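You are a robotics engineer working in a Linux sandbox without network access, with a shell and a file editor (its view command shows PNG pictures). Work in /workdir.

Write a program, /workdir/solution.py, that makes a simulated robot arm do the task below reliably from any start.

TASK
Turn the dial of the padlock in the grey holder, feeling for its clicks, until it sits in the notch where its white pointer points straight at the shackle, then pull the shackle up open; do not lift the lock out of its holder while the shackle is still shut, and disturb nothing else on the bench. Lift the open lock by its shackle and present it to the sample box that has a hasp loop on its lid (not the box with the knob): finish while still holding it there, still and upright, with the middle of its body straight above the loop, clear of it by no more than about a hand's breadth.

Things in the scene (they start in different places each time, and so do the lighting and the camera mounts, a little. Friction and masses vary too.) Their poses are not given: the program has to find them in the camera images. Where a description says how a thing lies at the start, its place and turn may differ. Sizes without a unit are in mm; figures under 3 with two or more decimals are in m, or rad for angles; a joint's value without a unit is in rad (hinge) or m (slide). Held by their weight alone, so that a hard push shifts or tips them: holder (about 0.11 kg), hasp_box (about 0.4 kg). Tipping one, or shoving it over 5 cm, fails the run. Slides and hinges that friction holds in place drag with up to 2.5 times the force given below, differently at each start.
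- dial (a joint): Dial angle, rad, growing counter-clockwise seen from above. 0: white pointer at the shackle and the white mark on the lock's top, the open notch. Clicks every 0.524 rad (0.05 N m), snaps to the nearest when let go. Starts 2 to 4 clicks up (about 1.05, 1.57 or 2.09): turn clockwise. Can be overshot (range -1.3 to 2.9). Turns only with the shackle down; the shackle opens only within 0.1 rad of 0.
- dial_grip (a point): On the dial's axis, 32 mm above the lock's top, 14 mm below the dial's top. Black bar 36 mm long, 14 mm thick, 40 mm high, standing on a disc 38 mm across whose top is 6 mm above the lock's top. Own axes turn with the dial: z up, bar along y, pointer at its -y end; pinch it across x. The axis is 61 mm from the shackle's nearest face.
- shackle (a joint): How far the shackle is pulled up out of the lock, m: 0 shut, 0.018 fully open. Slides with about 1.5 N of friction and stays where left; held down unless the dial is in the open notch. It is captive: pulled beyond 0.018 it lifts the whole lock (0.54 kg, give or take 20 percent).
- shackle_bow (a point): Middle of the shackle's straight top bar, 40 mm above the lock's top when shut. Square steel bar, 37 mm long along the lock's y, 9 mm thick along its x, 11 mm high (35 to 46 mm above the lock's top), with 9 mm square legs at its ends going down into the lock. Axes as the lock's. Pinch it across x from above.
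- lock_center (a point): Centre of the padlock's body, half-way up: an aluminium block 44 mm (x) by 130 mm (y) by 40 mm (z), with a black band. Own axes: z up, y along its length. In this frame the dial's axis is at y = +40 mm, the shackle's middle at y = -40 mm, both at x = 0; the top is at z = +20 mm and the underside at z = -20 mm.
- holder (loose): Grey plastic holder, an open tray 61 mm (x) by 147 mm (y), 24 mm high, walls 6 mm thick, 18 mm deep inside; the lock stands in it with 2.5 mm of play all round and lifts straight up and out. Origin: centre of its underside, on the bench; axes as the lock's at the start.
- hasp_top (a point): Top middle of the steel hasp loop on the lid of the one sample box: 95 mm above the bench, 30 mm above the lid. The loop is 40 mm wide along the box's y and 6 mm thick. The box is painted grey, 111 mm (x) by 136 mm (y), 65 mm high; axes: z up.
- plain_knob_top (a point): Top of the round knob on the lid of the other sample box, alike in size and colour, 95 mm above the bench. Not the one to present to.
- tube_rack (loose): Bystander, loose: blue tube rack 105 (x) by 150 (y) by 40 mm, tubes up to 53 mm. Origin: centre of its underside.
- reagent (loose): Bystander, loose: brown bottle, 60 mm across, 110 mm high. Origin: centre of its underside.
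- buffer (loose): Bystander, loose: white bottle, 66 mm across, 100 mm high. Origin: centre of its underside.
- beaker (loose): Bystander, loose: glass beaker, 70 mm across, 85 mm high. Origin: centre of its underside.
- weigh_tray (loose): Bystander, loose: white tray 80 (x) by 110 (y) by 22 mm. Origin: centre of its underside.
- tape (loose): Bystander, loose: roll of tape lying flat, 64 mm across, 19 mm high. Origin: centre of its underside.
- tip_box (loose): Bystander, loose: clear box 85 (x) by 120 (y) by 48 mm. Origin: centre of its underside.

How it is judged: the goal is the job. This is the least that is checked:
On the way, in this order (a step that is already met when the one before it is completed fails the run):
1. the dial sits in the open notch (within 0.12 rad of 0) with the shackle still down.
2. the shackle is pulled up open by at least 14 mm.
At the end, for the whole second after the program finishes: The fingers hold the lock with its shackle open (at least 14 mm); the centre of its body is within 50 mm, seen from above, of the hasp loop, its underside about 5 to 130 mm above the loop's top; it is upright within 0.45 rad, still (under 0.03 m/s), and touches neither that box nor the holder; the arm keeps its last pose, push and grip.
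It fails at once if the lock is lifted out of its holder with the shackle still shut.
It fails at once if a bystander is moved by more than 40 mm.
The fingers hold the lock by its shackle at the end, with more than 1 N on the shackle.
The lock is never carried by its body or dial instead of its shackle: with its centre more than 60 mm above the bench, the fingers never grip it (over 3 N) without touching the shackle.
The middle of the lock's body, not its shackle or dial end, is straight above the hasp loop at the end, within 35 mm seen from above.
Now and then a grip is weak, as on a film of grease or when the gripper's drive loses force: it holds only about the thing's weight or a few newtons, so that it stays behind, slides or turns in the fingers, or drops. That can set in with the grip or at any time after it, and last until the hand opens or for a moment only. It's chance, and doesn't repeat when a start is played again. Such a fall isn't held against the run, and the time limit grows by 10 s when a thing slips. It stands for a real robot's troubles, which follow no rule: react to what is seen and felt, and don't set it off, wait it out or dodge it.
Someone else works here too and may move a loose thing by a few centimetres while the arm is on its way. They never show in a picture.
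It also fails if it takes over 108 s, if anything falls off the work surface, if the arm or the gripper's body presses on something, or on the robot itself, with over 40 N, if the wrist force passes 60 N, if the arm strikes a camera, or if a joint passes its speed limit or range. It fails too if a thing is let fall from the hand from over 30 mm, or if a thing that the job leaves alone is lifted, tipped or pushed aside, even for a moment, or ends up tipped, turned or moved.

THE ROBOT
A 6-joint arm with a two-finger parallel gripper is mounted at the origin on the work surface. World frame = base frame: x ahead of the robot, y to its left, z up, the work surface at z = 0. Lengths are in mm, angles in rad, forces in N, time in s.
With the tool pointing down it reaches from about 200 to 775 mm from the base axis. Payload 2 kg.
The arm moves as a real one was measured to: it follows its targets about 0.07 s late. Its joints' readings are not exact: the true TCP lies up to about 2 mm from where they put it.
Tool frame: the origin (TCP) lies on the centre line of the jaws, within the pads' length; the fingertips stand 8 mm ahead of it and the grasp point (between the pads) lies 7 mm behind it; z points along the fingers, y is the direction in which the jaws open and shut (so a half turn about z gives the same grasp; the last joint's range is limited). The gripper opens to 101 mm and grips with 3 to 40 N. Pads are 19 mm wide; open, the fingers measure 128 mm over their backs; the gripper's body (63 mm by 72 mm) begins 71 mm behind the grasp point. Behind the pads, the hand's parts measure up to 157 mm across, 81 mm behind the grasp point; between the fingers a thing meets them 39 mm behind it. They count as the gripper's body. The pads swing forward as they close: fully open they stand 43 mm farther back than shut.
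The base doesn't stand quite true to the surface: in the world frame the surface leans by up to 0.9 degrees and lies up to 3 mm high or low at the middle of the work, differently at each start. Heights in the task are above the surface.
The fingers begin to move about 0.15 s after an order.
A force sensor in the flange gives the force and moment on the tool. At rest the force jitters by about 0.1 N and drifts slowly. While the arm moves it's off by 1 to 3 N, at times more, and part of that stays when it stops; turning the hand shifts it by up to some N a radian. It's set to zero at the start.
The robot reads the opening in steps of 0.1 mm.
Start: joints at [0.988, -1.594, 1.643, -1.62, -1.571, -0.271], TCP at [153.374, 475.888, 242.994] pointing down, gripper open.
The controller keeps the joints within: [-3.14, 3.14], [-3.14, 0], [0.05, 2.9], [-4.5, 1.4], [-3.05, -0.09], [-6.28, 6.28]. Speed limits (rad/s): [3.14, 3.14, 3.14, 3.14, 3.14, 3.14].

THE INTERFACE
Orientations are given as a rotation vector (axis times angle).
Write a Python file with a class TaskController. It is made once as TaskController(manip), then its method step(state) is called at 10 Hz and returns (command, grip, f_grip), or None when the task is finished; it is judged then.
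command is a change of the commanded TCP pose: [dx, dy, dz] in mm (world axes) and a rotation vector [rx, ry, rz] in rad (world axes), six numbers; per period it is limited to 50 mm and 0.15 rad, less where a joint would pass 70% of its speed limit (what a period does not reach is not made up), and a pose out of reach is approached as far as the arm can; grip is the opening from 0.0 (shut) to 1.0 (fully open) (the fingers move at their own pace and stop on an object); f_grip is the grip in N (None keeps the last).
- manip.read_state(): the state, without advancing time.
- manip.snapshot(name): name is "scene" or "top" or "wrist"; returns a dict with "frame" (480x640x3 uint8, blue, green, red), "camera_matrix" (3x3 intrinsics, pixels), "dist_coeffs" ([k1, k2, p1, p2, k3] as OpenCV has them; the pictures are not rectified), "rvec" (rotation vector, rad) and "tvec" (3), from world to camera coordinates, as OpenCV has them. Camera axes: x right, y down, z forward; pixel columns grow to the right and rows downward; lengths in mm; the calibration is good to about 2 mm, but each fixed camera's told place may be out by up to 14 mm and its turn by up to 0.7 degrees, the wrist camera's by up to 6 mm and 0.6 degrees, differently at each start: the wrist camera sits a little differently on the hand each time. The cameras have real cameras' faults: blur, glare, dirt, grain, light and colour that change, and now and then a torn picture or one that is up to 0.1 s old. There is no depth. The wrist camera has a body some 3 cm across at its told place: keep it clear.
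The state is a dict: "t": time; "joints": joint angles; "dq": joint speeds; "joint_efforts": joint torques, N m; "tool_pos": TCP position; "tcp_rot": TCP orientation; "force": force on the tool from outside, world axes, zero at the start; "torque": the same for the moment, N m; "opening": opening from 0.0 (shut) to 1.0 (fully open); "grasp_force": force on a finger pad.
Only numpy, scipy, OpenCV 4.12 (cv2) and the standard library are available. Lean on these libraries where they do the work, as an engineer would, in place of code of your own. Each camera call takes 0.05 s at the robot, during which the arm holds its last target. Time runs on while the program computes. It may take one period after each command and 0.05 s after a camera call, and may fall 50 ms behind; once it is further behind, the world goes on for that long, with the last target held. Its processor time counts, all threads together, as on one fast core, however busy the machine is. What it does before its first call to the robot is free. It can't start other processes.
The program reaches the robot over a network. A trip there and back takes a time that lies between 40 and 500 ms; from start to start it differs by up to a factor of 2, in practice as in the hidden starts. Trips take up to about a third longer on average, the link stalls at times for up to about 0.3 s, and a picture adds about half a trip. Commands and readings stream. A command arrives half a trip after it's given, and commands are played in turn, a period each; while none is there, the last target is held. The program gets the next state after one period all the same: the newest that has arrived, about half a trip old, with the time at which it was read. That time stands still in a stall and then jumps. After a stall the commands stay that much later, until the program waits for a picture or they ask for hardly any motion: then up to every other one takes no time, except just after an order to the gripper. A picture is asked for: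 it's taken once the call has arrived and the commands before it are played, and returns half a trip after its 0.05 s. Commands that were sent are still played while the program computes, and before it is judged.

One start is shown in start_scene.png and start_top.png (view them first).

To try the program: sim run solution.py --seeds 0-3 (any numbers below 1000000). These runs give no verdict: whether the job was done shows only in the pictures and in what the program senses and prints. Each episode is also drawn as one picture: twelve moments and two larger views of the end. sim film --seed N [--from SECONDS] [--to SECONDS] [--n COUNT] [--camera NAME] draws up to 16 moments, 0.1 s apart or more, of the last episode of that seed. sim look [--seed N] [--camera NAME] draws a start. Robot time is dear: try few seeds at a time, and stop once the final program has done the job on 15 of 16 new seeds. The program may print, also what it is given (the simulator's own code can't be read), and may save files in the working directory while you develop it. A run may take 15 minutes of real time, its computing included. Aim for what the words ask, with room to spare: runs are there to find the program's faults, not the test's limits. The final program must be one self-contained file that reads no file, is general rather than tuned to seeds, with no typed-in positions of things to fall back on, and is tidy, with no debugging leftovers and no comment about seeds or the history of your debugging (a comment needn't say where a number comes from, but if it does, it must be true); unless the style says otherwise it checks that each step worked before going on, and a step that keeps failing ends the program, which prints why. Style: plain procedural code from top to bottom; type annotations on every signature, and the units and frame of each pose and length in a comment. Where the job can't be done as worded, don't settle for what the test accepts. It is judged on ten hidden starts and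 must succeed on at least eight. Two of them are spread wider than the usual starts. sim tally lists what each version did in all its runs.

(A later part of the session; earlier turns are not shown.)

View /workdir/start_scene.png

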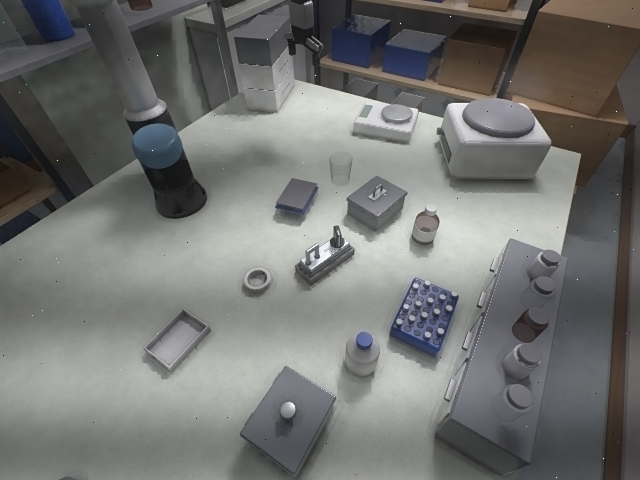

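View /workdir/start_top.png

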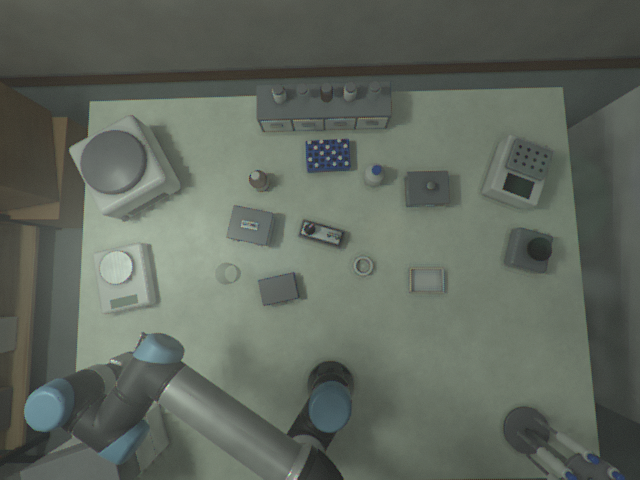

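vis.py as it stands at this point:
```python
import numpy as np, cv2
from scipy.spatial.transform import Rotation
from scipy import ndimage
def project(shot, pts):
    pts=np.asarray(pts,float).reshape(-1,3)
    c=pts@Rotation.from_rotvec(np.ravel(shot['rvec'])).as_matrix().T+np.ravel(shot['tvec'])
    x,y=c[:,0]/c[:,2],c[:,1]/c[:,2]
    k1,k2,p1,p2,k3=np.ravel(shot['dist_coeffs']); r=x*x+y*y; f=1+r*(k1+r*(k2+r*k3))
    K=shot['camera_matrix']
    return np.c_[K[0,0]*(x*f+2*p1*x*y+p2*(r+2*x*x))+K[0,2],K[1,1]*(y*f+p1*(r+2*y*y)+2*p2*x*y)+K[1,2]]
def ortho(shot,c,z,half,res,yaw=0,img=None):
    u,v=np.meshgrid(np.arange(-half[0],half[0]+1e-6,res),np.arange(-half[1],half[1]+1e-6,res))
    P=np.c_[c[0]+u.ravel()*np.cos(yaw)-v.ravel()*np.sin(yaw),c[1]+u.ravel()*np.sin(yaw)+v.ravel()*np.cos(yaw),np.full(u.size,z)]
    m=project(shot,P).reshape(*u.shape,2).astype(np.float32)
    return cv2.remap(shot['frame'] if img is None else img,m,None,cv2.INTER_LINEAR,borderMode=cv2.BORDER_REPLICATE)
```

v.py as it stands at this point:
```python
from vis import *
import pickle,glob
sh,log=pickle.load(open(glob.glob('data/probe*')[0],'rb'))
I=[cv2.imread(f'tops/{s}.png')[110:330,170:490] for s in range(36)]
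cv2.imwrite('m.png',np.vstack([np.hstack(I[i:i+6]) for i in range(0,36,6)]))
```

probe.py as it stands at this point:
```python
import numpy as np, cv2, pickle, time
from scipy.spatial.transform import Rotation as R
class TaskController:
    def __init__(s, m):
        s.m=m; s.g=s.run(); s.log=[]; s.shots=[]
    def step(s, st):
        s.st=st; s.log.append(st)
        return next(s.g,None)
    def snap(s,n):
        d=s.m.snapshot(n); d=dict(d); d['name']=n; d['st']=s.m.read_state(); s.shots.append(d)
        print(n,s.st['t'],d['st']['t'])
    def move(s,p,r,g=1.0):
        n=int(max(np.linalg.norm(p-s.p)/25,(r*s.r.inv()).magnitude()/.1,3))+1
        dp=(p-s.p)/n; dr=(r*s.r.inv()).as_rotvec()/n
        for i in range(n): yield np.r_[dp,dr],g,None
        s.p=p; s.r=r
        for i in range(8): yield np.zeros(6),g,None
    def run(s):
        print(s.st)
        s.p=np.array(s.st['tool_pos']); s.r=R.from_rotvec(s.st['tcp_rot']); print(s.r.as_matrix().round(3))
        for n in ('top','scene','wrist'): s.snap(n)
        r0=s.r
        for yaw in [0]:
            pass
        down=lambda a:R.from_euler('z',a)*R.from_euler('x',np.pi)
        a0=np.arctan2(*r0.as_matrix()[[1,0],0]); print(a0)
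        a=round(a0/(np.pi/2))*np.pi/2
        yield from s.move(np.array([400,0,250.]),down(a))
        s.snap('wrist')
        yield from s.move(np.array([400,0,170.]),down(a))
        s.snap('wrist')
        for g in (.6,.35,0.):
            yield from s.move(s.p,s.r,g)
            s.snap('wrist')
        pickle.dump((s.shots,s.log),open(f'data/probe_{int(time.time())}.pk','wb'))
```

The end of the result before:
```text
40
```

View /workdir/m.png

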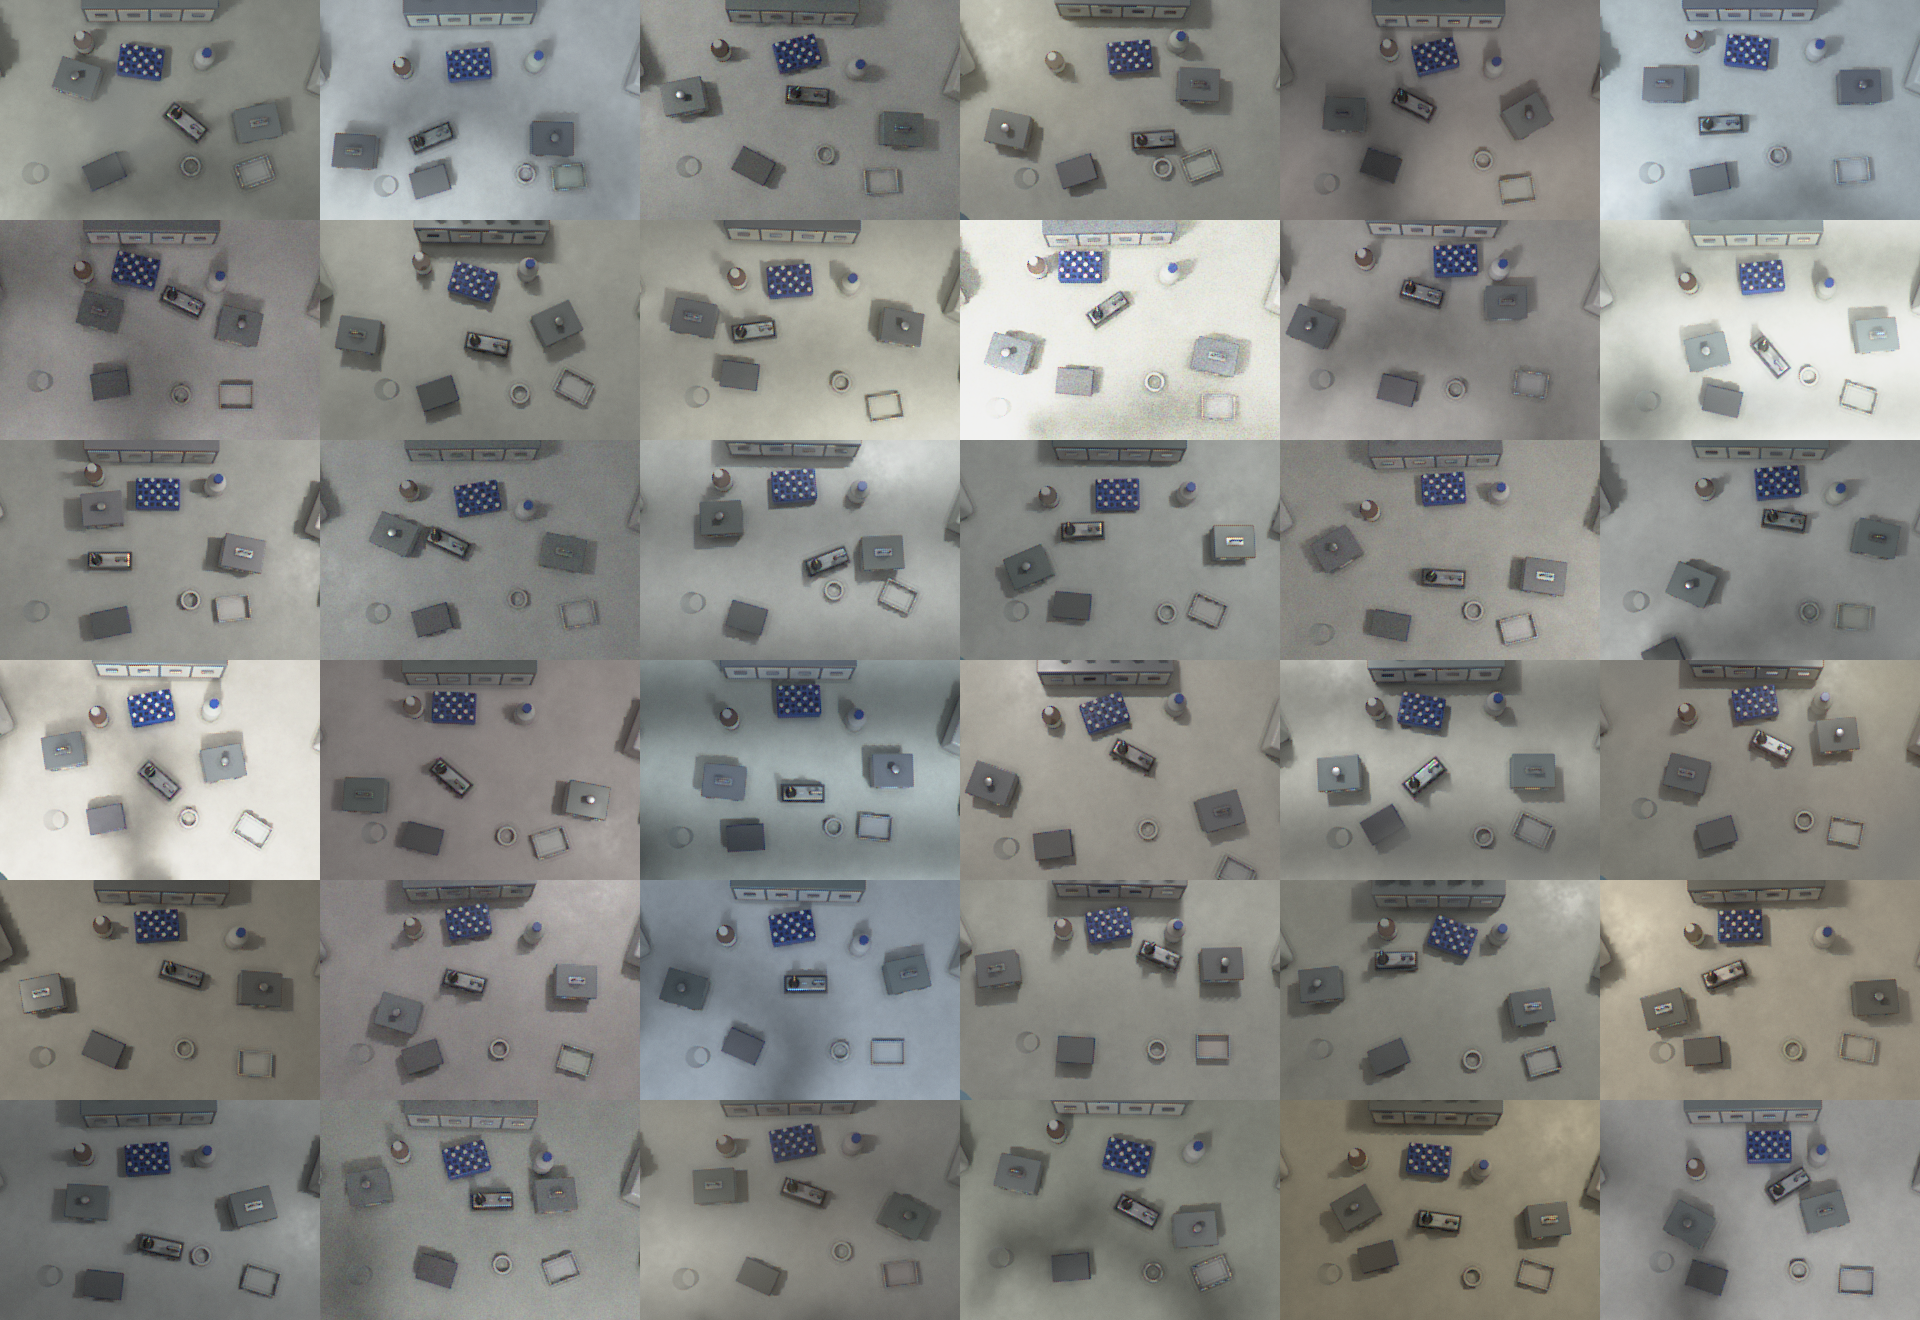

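```bash
cd /workdir; cat >> vis.py <<'E'
def logimg(shot):
    g=cv2.cvtColor(shot['frame'],cv2.COLOR_BGR2GRAY)
    return np.log(g.astype(np.float32)+10)
def lock_tpl(yaw,res):
    s=res/3
    u,v=np.meshgrid(*[np.arange(-90,90+1e-6,s)]*2)
    x=u*np.cos(yaw)+v*np.sin(yaw); y=-u*np.sin(yaw)+v*np.cos(yaw)
    t=np.full(u.shape,.8,np.float32)
    t[(abs(x)<30.5)&(abs(y)<73.5)]=.25
    t[(abs(x)<21)&(abs(y)<64)]=1
    t[np.hypot(x,y-40)<19]=0
    t[(abs(x)<6)&(abs(y+40)<20)]=.65
    m=((abs(x)<39)&(abs(y)<82)).astype(np.float32)
    t=(t-t[m>0].mean())*m
    t=cv2.GaussianBlur(t,(0,0),2.5/s)[::3,::3]
    return t/np.linalg.norm(t), m[::3,::3]
def find_lock(shot,c,half,res=3.):
    I=ortho(shot,c,46,half,res,img=logimg(shot)); I-=I.mean()
    best=(-9,)
    for yaw in np.arange(0,2*np.pi,np.pi/24):
        t,m=lock_tpl(yaw,res)
        n=m.sum(); a=cv2.filter2D(I,-1,t); s1=cv2.filter2D(I,-1,m); s2=cv2.filter2D(I*I,-1,m)
        sc=a/np.sqrt(np.maximum(s2-s1*s1/n,0)+n*.1**2)
        _,v,_,p=cv2.minMaxLoc(sc)
        if v>best[0]: best=(v,c[0]-half[0]+p[0]*res,c[1]-half[1]+p[1]*res,yaw)
    return best
def find_boxes(shot,c,half,res=3.,n=4):
    I=ortho(shot,c,65,half,res,img=cv2.GaussianBlur(logimg(shot),(0,0),.8))
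    gx=cv2.Sobel(I,-1,1,0)/8; gy=cv2.Sobel(I,-1,0,1)/8
    flat=np.minimum(np.hypot(gx,gy)/.04,1)
    best=np.full(I.shape,-9,np.float32); arg=np.zeros(I.shape)
    u,v=np.meshgrid(*[np.arange(-93,94,res)]*2)
    for yaw in np.arange(0,np.pi,np.pi/36):
        cs,sn=np.cos(yaw),np.sin(yaw)
        x=u*cs+v*sn; y=-u*sn+v*cs
        sides=[]
        for g,a,b,ha,hb in ((gx*cs+gy*sn,x,y,55.5,68),(gy*cs-gx*sn,y,x,68,55.5)):
            g=np.tanh(g/.03).astype(np.float32)
            for s in (1,-1):
                k=(np.exp(-.5*((s*a-ha)/2.5)**2)*(abs(b)<hb-4)).astype(np.float32)
                e=s*cv2.filter2D(g,-1,k/k.sum())
                sides.append(np.maximum(e,-.6*e))
        k=((abs(x)<45)&(abs(y)<58)&((abs(x)>22)|(abs(y)>38))).astype(np.float32)
        sc=np.mean(sides,0)-cv2.filter2D(flat,-1,k/k.sum())
        arg[sc>best]=yaw; best=np.maximum(best,sc)
    out=[]
    for i in range(n):
        _,v_,_,p=cv2.minMaxLoc(best)
        out.append((v_,c[0]-half[0]+p[0]*res,c[1]-half[1]+p[1]*res,arg[p[1],p[0]]))
        cv2.circle(best,p,int(100/res),-9,-1)
    return out
def rect(shot,x,y,yaw,hx,hy,z):
    P=np.array([[hx,hy],[hx,-hy],[-hx,-hy],[-hx,hy]])@np.array([[np.cos(yaw),np.sin(yaw)],[-np.sin(yaw),np.cos(yaw)]])+[x,y]
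    return project(shot,np.c_[P,np.full(4,z)])
E
cat > v.py <<'E'
from vis import *
import pickle,glob,time
cv2.setNumThreads(1)
sh,log=pickle.load(open(glob.glob('data/probe*')[0],'rb'))
I=[]
for s in range(40):
    d=dict(sh[0]); d['frame']=cv2.imread(f'tops/{s}.png')
    t=time.time();L=find_lock(d,(510,0),(330,540));t1=time.time(); B=find_boxes(d,(510,0),(330,540))
    print(s,np.round(L,2),np.round([b[0] for b in B],2),np.round([b[1:3] for b in B]).ravel(),round(t1-t,2),round(time.time()-t1,2))
    f=d['frame'].copy()
    cv2.polylines(f,[rect(d,*L[1:],22,65,46).round().astype(int)],1,(0,0,255))
    for b,c in zip(B,[(0,255,0),(0,255,255),(255,0,0)]): cv2.polylines(f,[rect(d,*b[1:],55,68,65).round().astype(int)],1,c)
    I.append(f[110:330,170:490])
cv2.imwrite('m.png',np.vstack([np.hstack(I[i:i+6]) for i in range(0,36,6)]))
E
python3 v.py
```

View /workdir/m.png

```text
0 [   0.75  513.   -114.      5.63] [0.35 0.3  0.23 0.22] [ 666.  237.  504. -342.  744.  498.  333.  141.] 1.49 1.96
1 [7.00e-01 4.65e+02 1.26e+02 3.90e-01] [0.72 0.59 0.28 0.11] [ 456. -261.  423.  369.  348.  138.  255.  486.] 1.51 1.96
2 [ 5.00e-01  6.87e+02 -1.98e+02  3.53e+00] [0.4  0.35 0.23 0.21] [ 480. -366.  603.  348.  354.  132.  468. -540.] 1.37 1.8
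3 [ 6.30e-01  4.53e+02 -1.41e+02  1.30e-01] [0.42 0.39 0.31 0.22] [ 495.  327.  630. -291.  345.   96.  666.  468.] 1.35 1.82
4 [  0.77 573.    54.     5.76] [0.53 0.37 0.3  0.18] [ 543.  276.  528. -315.  402.  147.  750. -159.] 1.41 1.97
5 [  0.62 507.    96.     0.  ] [0.67 0.54 0.3  0.17] [ 621. -360.  639.  279.  309.  129.  609.   45.] 1.5 1.71
6 [   0.77  648.   -108.      5.76] [0.59 0.41 0.25 0.12] [ 612.  159.  564. -285.  393.  126.  441. -270.] 1.3 1.87
7 [  0.67 507.   -54.     6.02] [0.52 0.5  0.39 0.19] [ 537.  360.  567. -282.  333.   99.  702. -288.] 1.29 1.78
8 [8.20e-01 5.52e+02 1.20e+02 1.30e-01] [0.6  0.5  0.31 0.14] [ 597.  312.  558. -360.  417.  168.  447. -468.] 1.36 2.01
9 [5.30e-01 6.36e+02 6.60e+01 2.23e+00] [0.28 0.21 0.19 0.19] [ 483.  324.  747.  -54.  414.  114.  462. -327.] 1.38 1.68
10 [6.60e-01 6.75e+02 2.40e+01 5.89e+00] [0.48 0.34 0.3  0.13] [ 570.  384.  636. -246.  372.   96.  645. -114.] 1.43 1.67
11 [  0.66 468.   -63.     5.37] [0.64 0.41 0.37 0.34] [ 483.  141.  531. -405.  336.   93.  534. -540.] 1.37 1.81
12 [  0.77 519.   132.     0.  ] [0.43 0.32 0.27 0.15] [ 537. -297.  690.  159.  312.  132.  426.  123.] 1.08 1.98
13 [  0.68 579.    75.     5.76] [0.46 0.42 0.18 0.1 ] [ 609.  246.  537. -300.  306.  120.  840.  -18.] 1.35 1.75
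14 [ 6.90e-01  5.13e+02 -1.17e+02  3.90e-01] [0.5  0.44 0.4  0.19] [ 537. -297.  660.  225.  327.  144.  771.  132.] 1.33 1.77
15 [  0.63 621.    90.     0.  ] [0.56 0.38 0.35 0.16] [ 495.  264.  573. -399.  366.  129.  762.  117.] 1.31 1.59
16 [  0.67 462.   -42.     6.15] [0.56 0.27 0.24 0.12] [ 459. -363.  561.  306.  309.  135.  738.  102.] 1.14 1.7
17 [   0.67  651.   -114.      6.15] [0.51 0.38 0.21 0.17] [ 441.  192.  582. -411.  207.  276.  837. -312.] 1.34 1.87
18 [  0.69 519.   -27.     5.5 ] [0.64 0.45 0.22 0.22] [ 618.  276.  567. -234.  180.   -3.  408.  135.] 1.38 1.86
19 [  0.69 531.    66.     5.63] [0.55 0.32 0.28 0.12] [ 474.  342.  342.  156.  447. -372.  441.  111.] 1.39 1.81
20 [  0.76 477.   -39.     0.  ] [0.51 0.39 0.37 0.14] [ 519.  213.  546. -327.  345.  150.  768.  114.] 0.94 1.29
21 [ 5.90e-01  6.00e+02 -7.50e+01  5.76e+00] [0.56 0.46 0.39 0.27] [ 411. -345.  510.  387.  303.  177.  180.  162.] 0.89 1.22
22 [  0.69 531.    21.     0.65] [0.44 0.4  0.39 0.21] [ 546.  297.  363.  141.  543. -336.  726. -120.] 0.93 1.25
23 [  0.64 636.   -72.     5.76] [0.52 0.36 0.24 0.22] [ 543.  201.  342.  111.  753.  117.  663. -285.] 0.94 1.34
24 [ 5.60e-01  6.03e+02 -1.05e+02  5.89e+00] [0.52 0.29 0.29 0.2 ] [ 549. -360.  546.  351.  342.  162.  762. -189.] 1.32 1.77
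25 [  0.68 582.    18.     6.02] [0.41 0.29 0.19 0.1 ] [ 573. -342.  483.  234.  330.  156.  585.  153.] 1.22 1.22
26 [  0.72 573.   -51.     0.  ] [0.62 0.45 0.27 0.17] [ 558.  342.  597. -381.  387.  150.  759. -144.] 0.93 1.31
27 [ 5.90e-01  6.69e+02 -1.68e+02  5.89e+00] [0.46 0.39 0.37 0.34] [ 339.  111.  627. -357.  840. -162.  627.  369.] 0.92 1.29
28 [5.60e-01 6.54e+02 1.14e+02 0.00e+00] [0.44 0.3  0.24 0.19] [ 492. -324.  576.  345.  330.  138.  840.  189.] 0.93 1.24
29 [6.60e-01 6.06e+02 8.40e+01 3.90e-01] [0.54 0.38 0.29 0.21] [ 519. -405.  489.  276.  348.  138.  759. -135.] 0.92 1.32
30 [  0.68 435.   -30.     6.02] [0.59 0.41 0.28 0.13] [ 558. -333.  585.  207.  321.  156.  432. -300.] 1.19 1.69
31 [  0.71 585.   -72.     0.  ] [0.34 0.26 0.14 0.13] [ 372.  111.  597. -276.  747. -129.  669.  345.] 1.28 1.76
32 [  0.67 612.   -45.     5.89] [0.55 0.3  0.24 0.21] [ 630.  246.  531. -375.  324.  114.  633.  111.] 1.26 1.7
33 [  0.82 549.   -87.     5.76] [0.37 0.23 0.21 0.21] [ 672.  300.  480. -264.  375.  120.  837. -105.] 0.96 1.22
34 [  0.71 516.   -27.     6.15] [0.55 0.4  0.26 0.17] [ 561.  243.  513. -378.  426.  174.  735.  150.] 0.92 1.23
35 [ 7.80e-01  6.36e+02 -1.26e+02  5.20e-01] [0.54 0.41 0.27 0.2 ] [ 540. -237.  510.  195.  318.  147.  771.   87.] 0.92 1.24
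36 [  0.65 612.   -51.     5.76] [0.58 0.41 0.31 0.2 ] [ 462.  180.  516. -393.  327.  144.  180.  153.] 1.0 1.19
37 [  0.66 597.   -96.     0.  ] [0.46 0.43 0.33 0.25] [ 552.  207.  453. -204.  309.  138.  711.  465.] 0.88 1.18
38 [ 5.80e-01  6.27e+02 -3.60e+01  0.00e+00] [0.53 0.38 0.29 0.24] [ 477. -315.  366.  117.  606.  186.  180. -336.] 0.88 1.18
39 [5.00e-01 7.68e+02 2.34e+02 1.70e+00] [0.35 0.35 0.19 0.12] [ 498. -360.  522.  405.  375.  150.  612. -423.] 0.87 1.19
```

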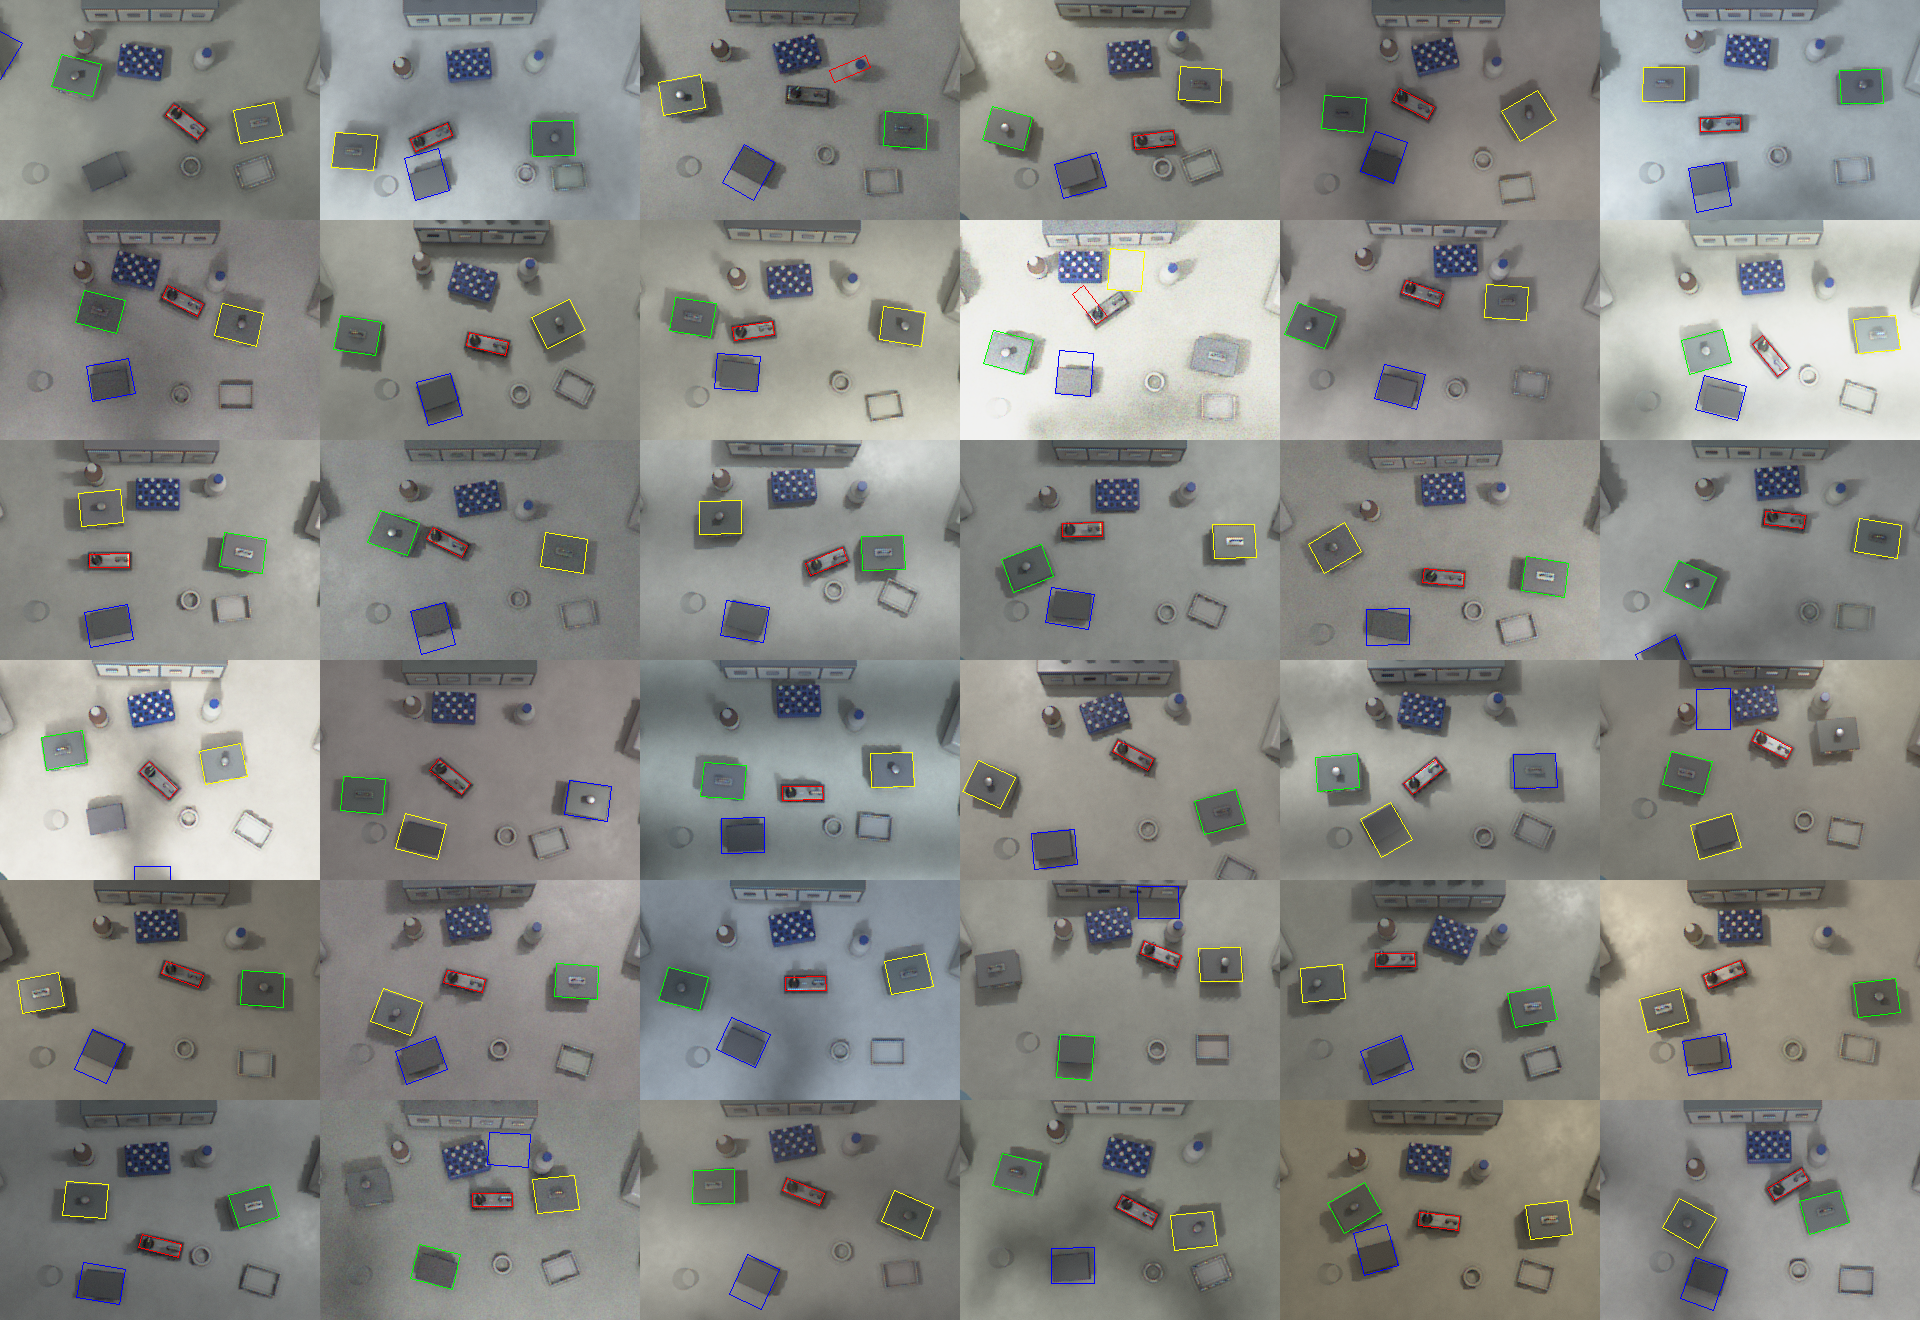

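```bash
cd /workdir; (cat vis.py; cat <<'E'
import pickle, time
R=Rotation
class TaskController:
    def __init__(s, m):
        s.m=m; s.g=s.run(); s.log=[]; s.shots=[]
    def step(s, st):
        s.st=st; s.log.append(st)
        return next(s.g,None)
    def snap(s,n,tag=None):
        d=s.m.snapshot(n); d=dict(d); d['name']=n; d['tag']=tag; d['st']=s.m.read_state(); s.shots.append(d); return d
    def move(s,p,a,g=1.0):
        n=int(max(np.linalg.norm(p-s.p)/22,abs(a-s.a)/.09,3))+1
        w=np.diff(.5-.5*np.cos(np.linspace(0,np.pi,n+1)))
        for k in w: yield np.r_[(p-s.p)*k,0,0,(a-s.a)*k],g,None
        s.p=p; s.a=a
        for i in range(3): yield np.zeros(6),g,None
    def look(s,c,a,z,tag):
        Rt=(R.from_euler('z',a)*R.from_euler('x',np.pi)).as_matrix()
        yield from s.move(np.r_[c,z]-Rt@[70,-18,0],a)
        s.snap('wrist',tag)
    def run(s):
        s.p=np.array(s.st['tool_pos']); M=R.from_rotvec(s.st['tcp_rot']).as_matrix(); s.a=np.arctan2(M[1,0],M[0,0])
        d=s.snap('top'); s.snap('scene')
        L=find_lock(d,(550,0),(200,200)); B=find_boxes(d,(550,0),(250,520)); print(L,B,s.m.read_state()['t'])
        psi=(L[3]+np.pi)%(2*np.pi)-np.pi
        B=sorted(B[:2],key=lambda b:-b[2])
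        yield from s.look(B[0][1:3],np.pi/2,160,('box',B[0]))
        for k in (0,1,2):
            yield from s.look(L[1:3],psi+np.pi/2*(1+k),100,('lock',L))
        yield from s.look(B[1][1:3],np.pi,160,('box',B[1]))
        pickle.dump((s.shots,s.log),open(f'data/views_{int(time.time()*10)}.pk','wb'))
E
) > probe.py; for s in 1 4 11 13 17; do sim run probe.py --seeds $s | cut -c1-200; done; ls data
cat > v.py <<'E'
from vis import *
import pickle,glob,time
rows=[]
for f in sorted(glob.glob('data/views*')):
    sh,log=pickle.load(open(f,'rb'))
    rows.append(np.hstack([d['frame'][:320,130:510] for d in sh[2:]]))
cv2.imwrite('m.png',np.vstack(rows))
E
python3 v.py
```

View /workdir/m.png

```text
seed 1: ran (14.98 s, 0.48 s of it while the program computed)
  peaks (forces smoothed over 0.04 s; joint_speed as a share of its limit): {'wrist_N': 1.59, 'joint_speed': 0.42}
  printed:
    (0.6966893672943115, 452.0, 151.0, np.float64(0.39269908169872414)) [(0.6983333826065063, 441.0, -238.0, np.float64(3.0543261909900767)), (0.6015794277191162, 414.0, 398.0, np.float64(3.0543261909
seed 1 drawn, picture: /workdir/pics/film_2_1.png
1 run
seed 4: ran (14.94 s, 0.34 s of it while the program computed)
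  peaks (forces smoothed over 0.04 s; joint_speed as a share of its limit): {'wrist_N': 1.75, 'joint_speed': 0.4}
  printed:
    (0.7637483477592468, 566.0, 79.0, np.float64(5.759586531581287)) [(0.5395684242248535, 531.0, 305.0, np.float64(3.0543261909900767)), (0.41446858644485474, 525.0, -298.0, np.float64(0.523598775598
seed 4 drawn, picture: /workdir/pics/film_3_4.png
1 run
seed 11: ran (14.51 s, 0.33 s of it while the program computed)
  peaks (forces smoothed over 0.04 s; joint_speed as a share of its limit): {'wrist_N': 1.13, 'joint_speed': 0.4}
  printed:
    (0.6523226499557495, 449.0, -41.0, np.float64(5.3668874498825625)) [(0.6048714518547058, 465.0, 164.0, np.float64(0.2617993877991494)), (0.4618479013442993, 516.0, -391.0, np.float64(0.08726646259
seed 11 drawn, picture: /workdir/pics/film_4_11.png
1 run
seed 13: ran (15.48 s, 0.72 s of it while the program computed)
  peaks (forces smoothed over 0.04 s; joint_speed as a share of its limit): {'wrist_N': 1.58, 'joint_speed': 0.4}; upsets: ['hasp_box was moved 32 mm at 12.6 s']
  printed:
    (0.6812840700149536, 581.0, 97.0, np.float64(5.759586531581287)) [(0.39809679985046387, 609.0, 269.0, np.float64(2.792526803190927)), (0.3745834231376648, 537.0, -277.0, np.float64(2.9670597283903
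seed 13 drawn, picture: /workdir/pics/film_5_13.png
1 run
seed 17: ran (14.64 s, 0.42 s of it while the program computed)
  peaks (forces smoothed over 0.04 s; joint_speed as a share of its limit): {'wrist_N': 2.25, 'joint_speed': 0.41}
  printed:
    (0.6822322607040405, 623.0, -74.0, np.float64(6.152285613280011)) [(0.5155773758888245, 405.0, 227.0, np.float64(2.792526803190927)), (0.4230632483959198, 564.0, -370.0, np.float64(2.9670597283903
seed 17 drawn, picture: /workdir/pics/film_6_17.png
1 run
probe_1799216671.pk
views_17992172404.pk
views_17992172817.pk
views_17992173182.pk
views_17992173497.pk
views_17992173917.pk
```

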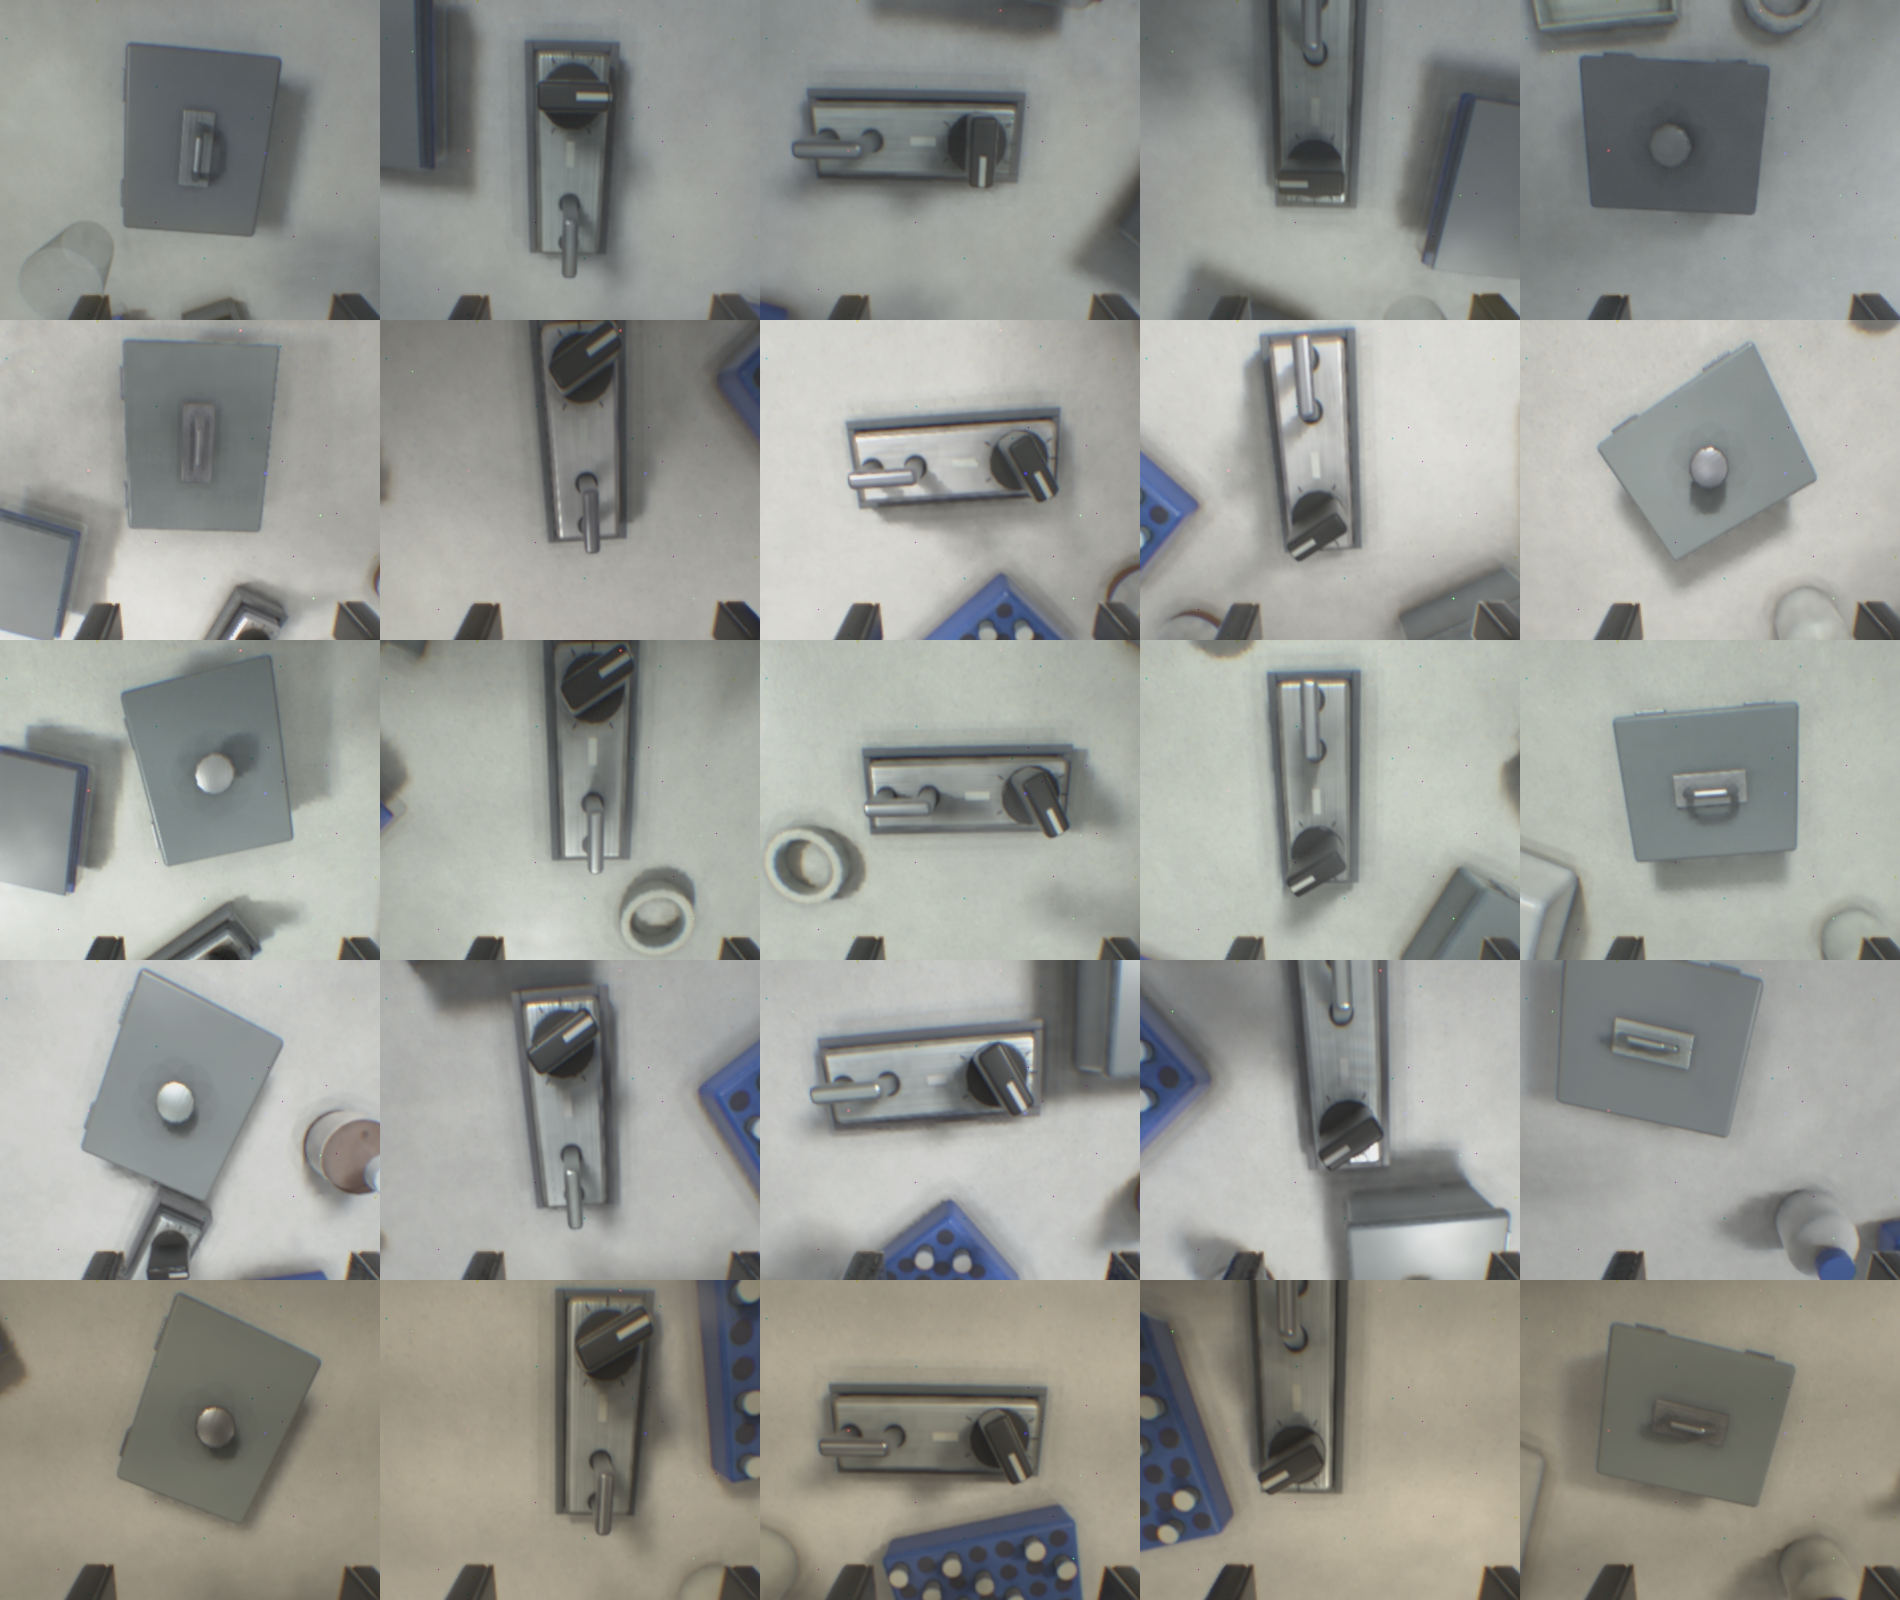

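```bash
cd /workdir; cat > v.py <<'E'
from vis import *
import pickle,glob,time
rows=[]
for f in sorted(glob.glob('data/views*'))[:4]:
    sh,log=pickle.load(open(f,'rb')); r=[]
    for d in sh[3:6]:
        L=find_lock(d,d['tag'][1][1:3],(130,130),2.); print(np.round(L,2))
        for z in (46,92):
            I=ortho(d,L[1:3],z,(40,85),.33,L[3]); r.append(I)
    for d in (sh[2],sh[6]):
        B=find_boxes(d,d['tag'][1][1:3],(130,130),2.,1)[0]; print('   ',np.round(B,2))
        r.append(ortho(d,B[1:3],65,(35,85),.33,B[3]))
    rows.append(np.hstack(r))
cv2.imwrite('m.png',np.vstack(rows))
E
python3 v.py
```

View /workdir/m.png

```text
[6.00e-01 4.62e+02 1.29e+02 3.90e-01]
[5.90e-01 4.70e+02 1.29e+02 3.90e-01]
[  0.54 436.   215.     3.53]
    [  0.58 422.   380.     3.05]
    [   0.62  455.   -264.      3.05]
[  0.58 576.    79.     5.76]
[  0.63 578.    79.     5.76]
[  0.64 578.    79.     5.76]
    [  0.57 537.   307.     0.  ]
    [ 4.30e-01  5.43e+02 -3.00e+02  5.20e-01]
[  0.53 461.   -49.     5.37]
[ 5.20e-01  5.27e+02 -5.70e+01  6.50e-01]
[  0.53 469.   -37.     5.37]
    [5.00e-01 4.85e+02 1.60e+02 2.60e-01]
    [ 5.50e-01  5.38e+02 -3.89e+02  9.00e-02]
[5.60e-01 5.71e+02 8.30e+01 5.89e+00]
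[5.50e-01 5.71e+02 8.90e+01 5.76e+00]
[  0.59 567.    87.     5.89]
    [4.20e-01 5.99e+02 2.55e+02 2.71e+00]
    [ 4.90e-01  5.13e+02 -3.19e+02  2.97e+00]
```

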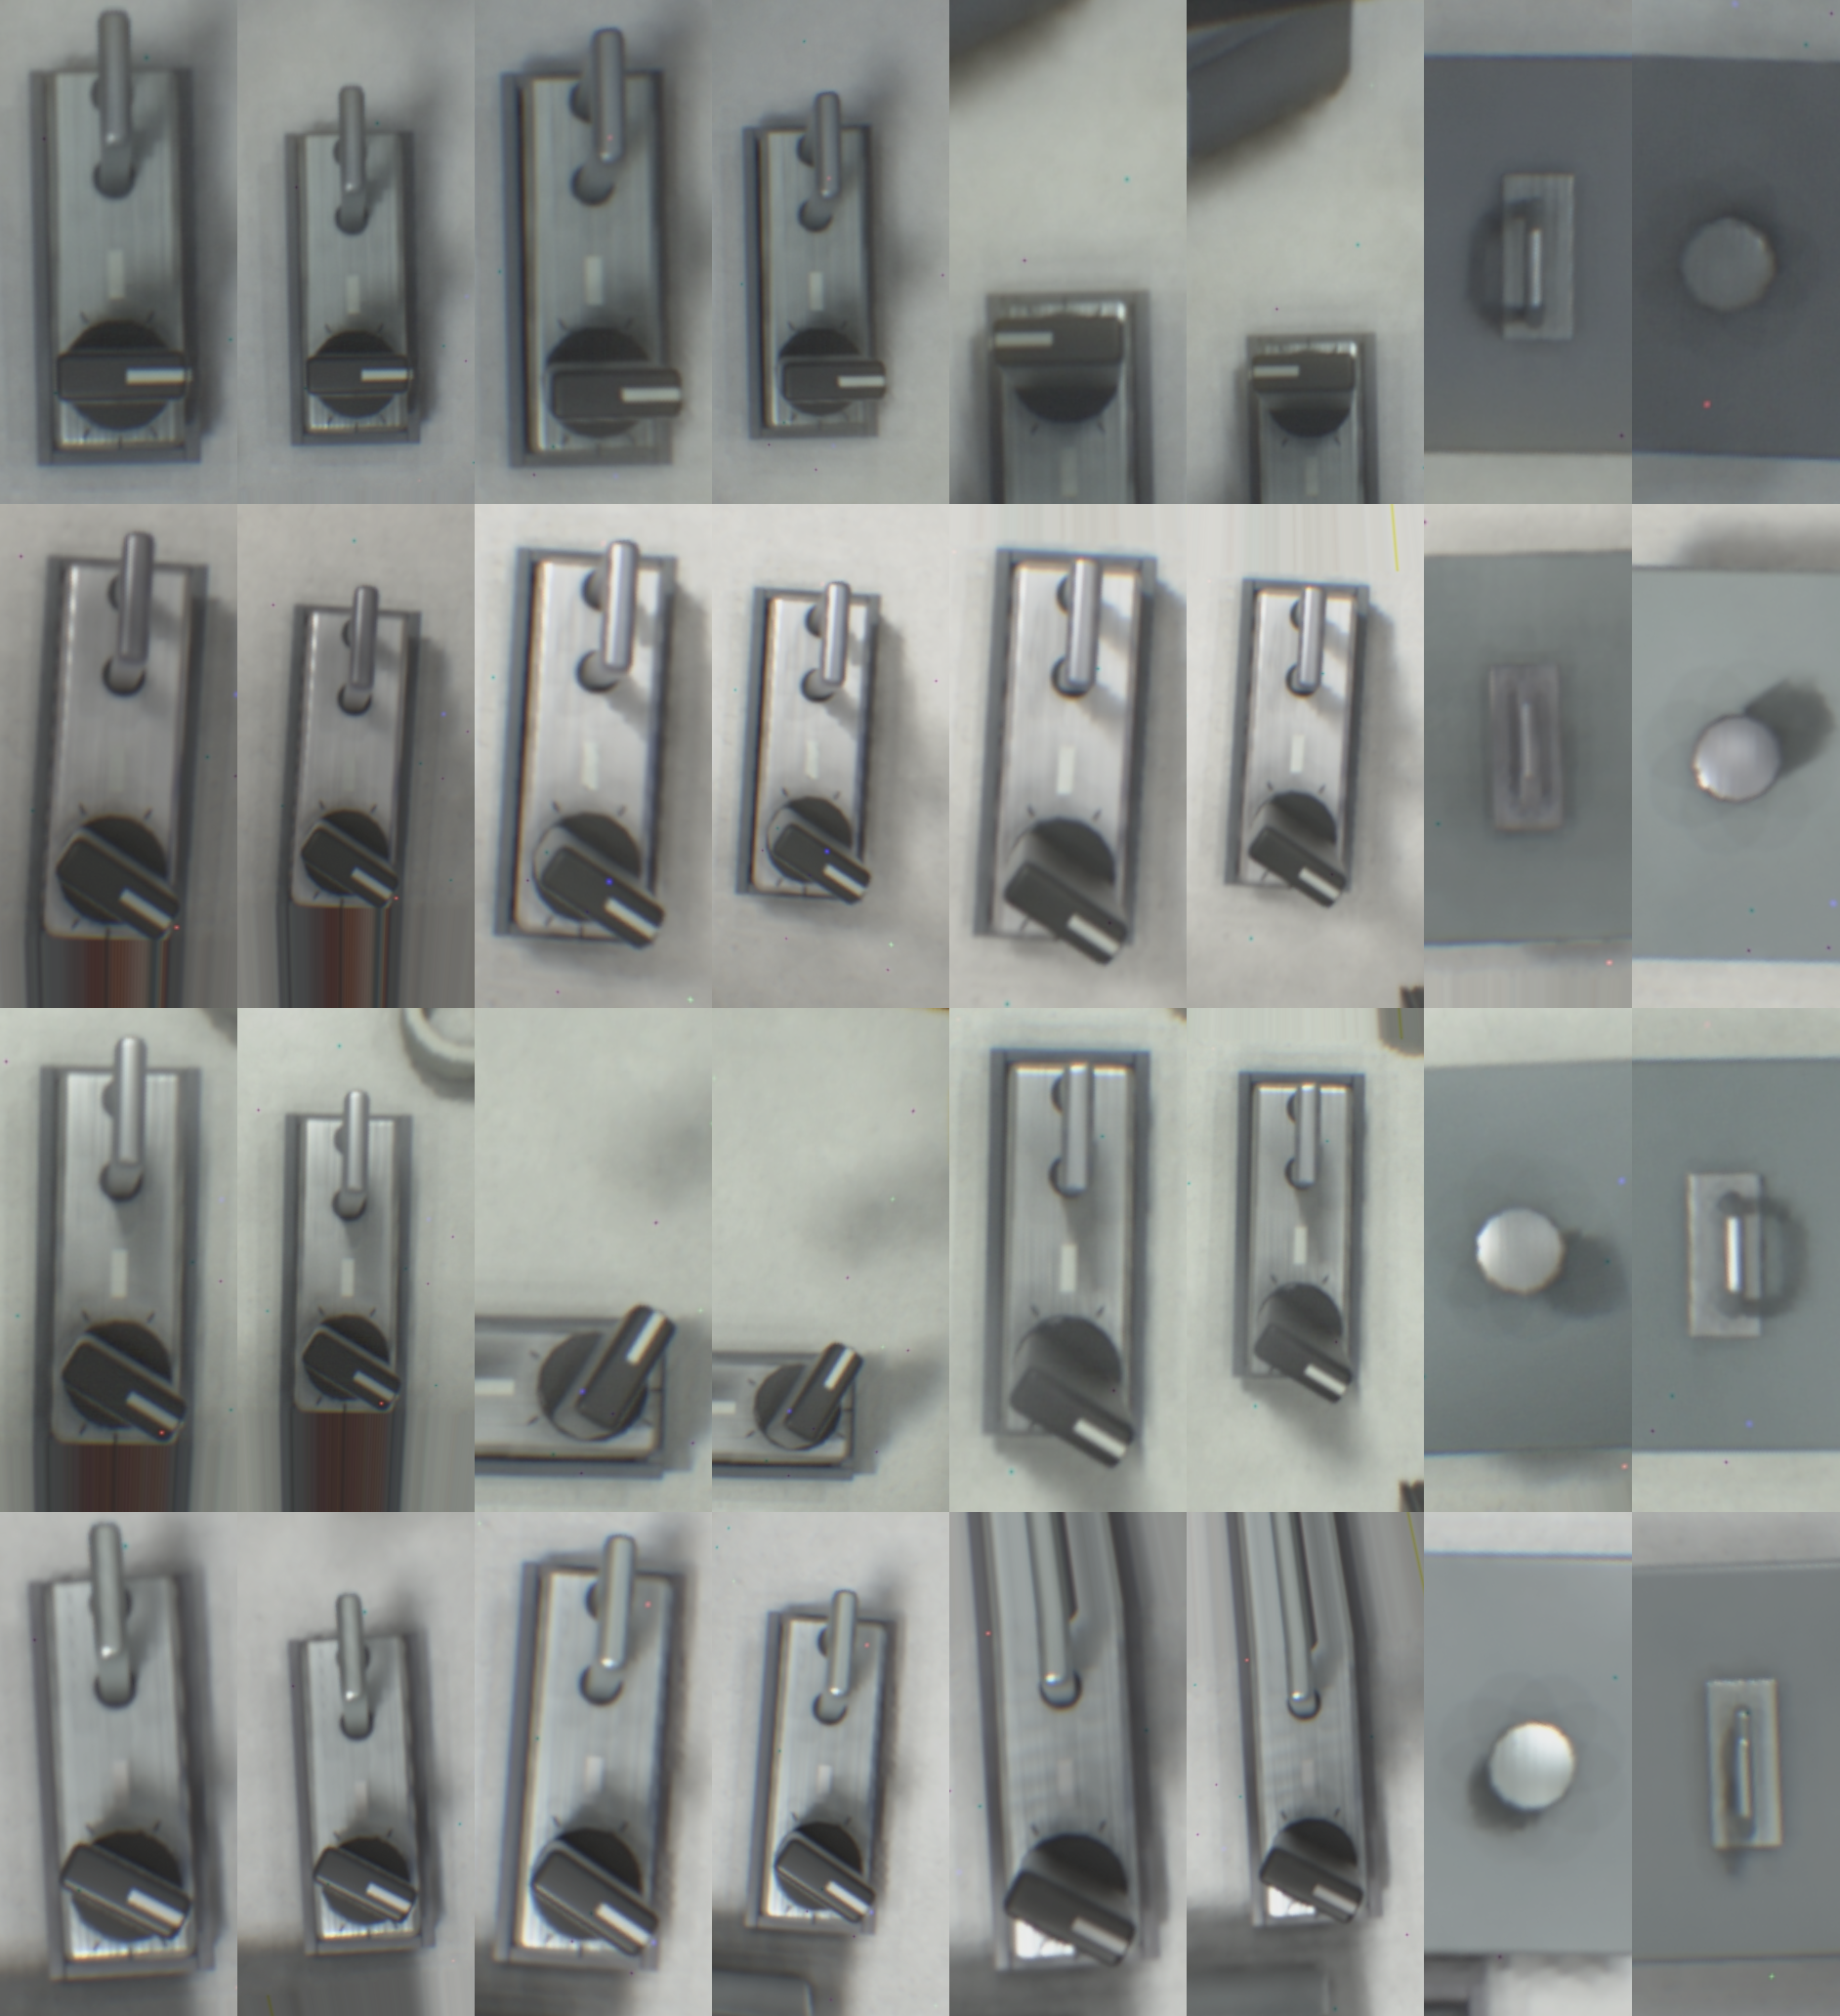

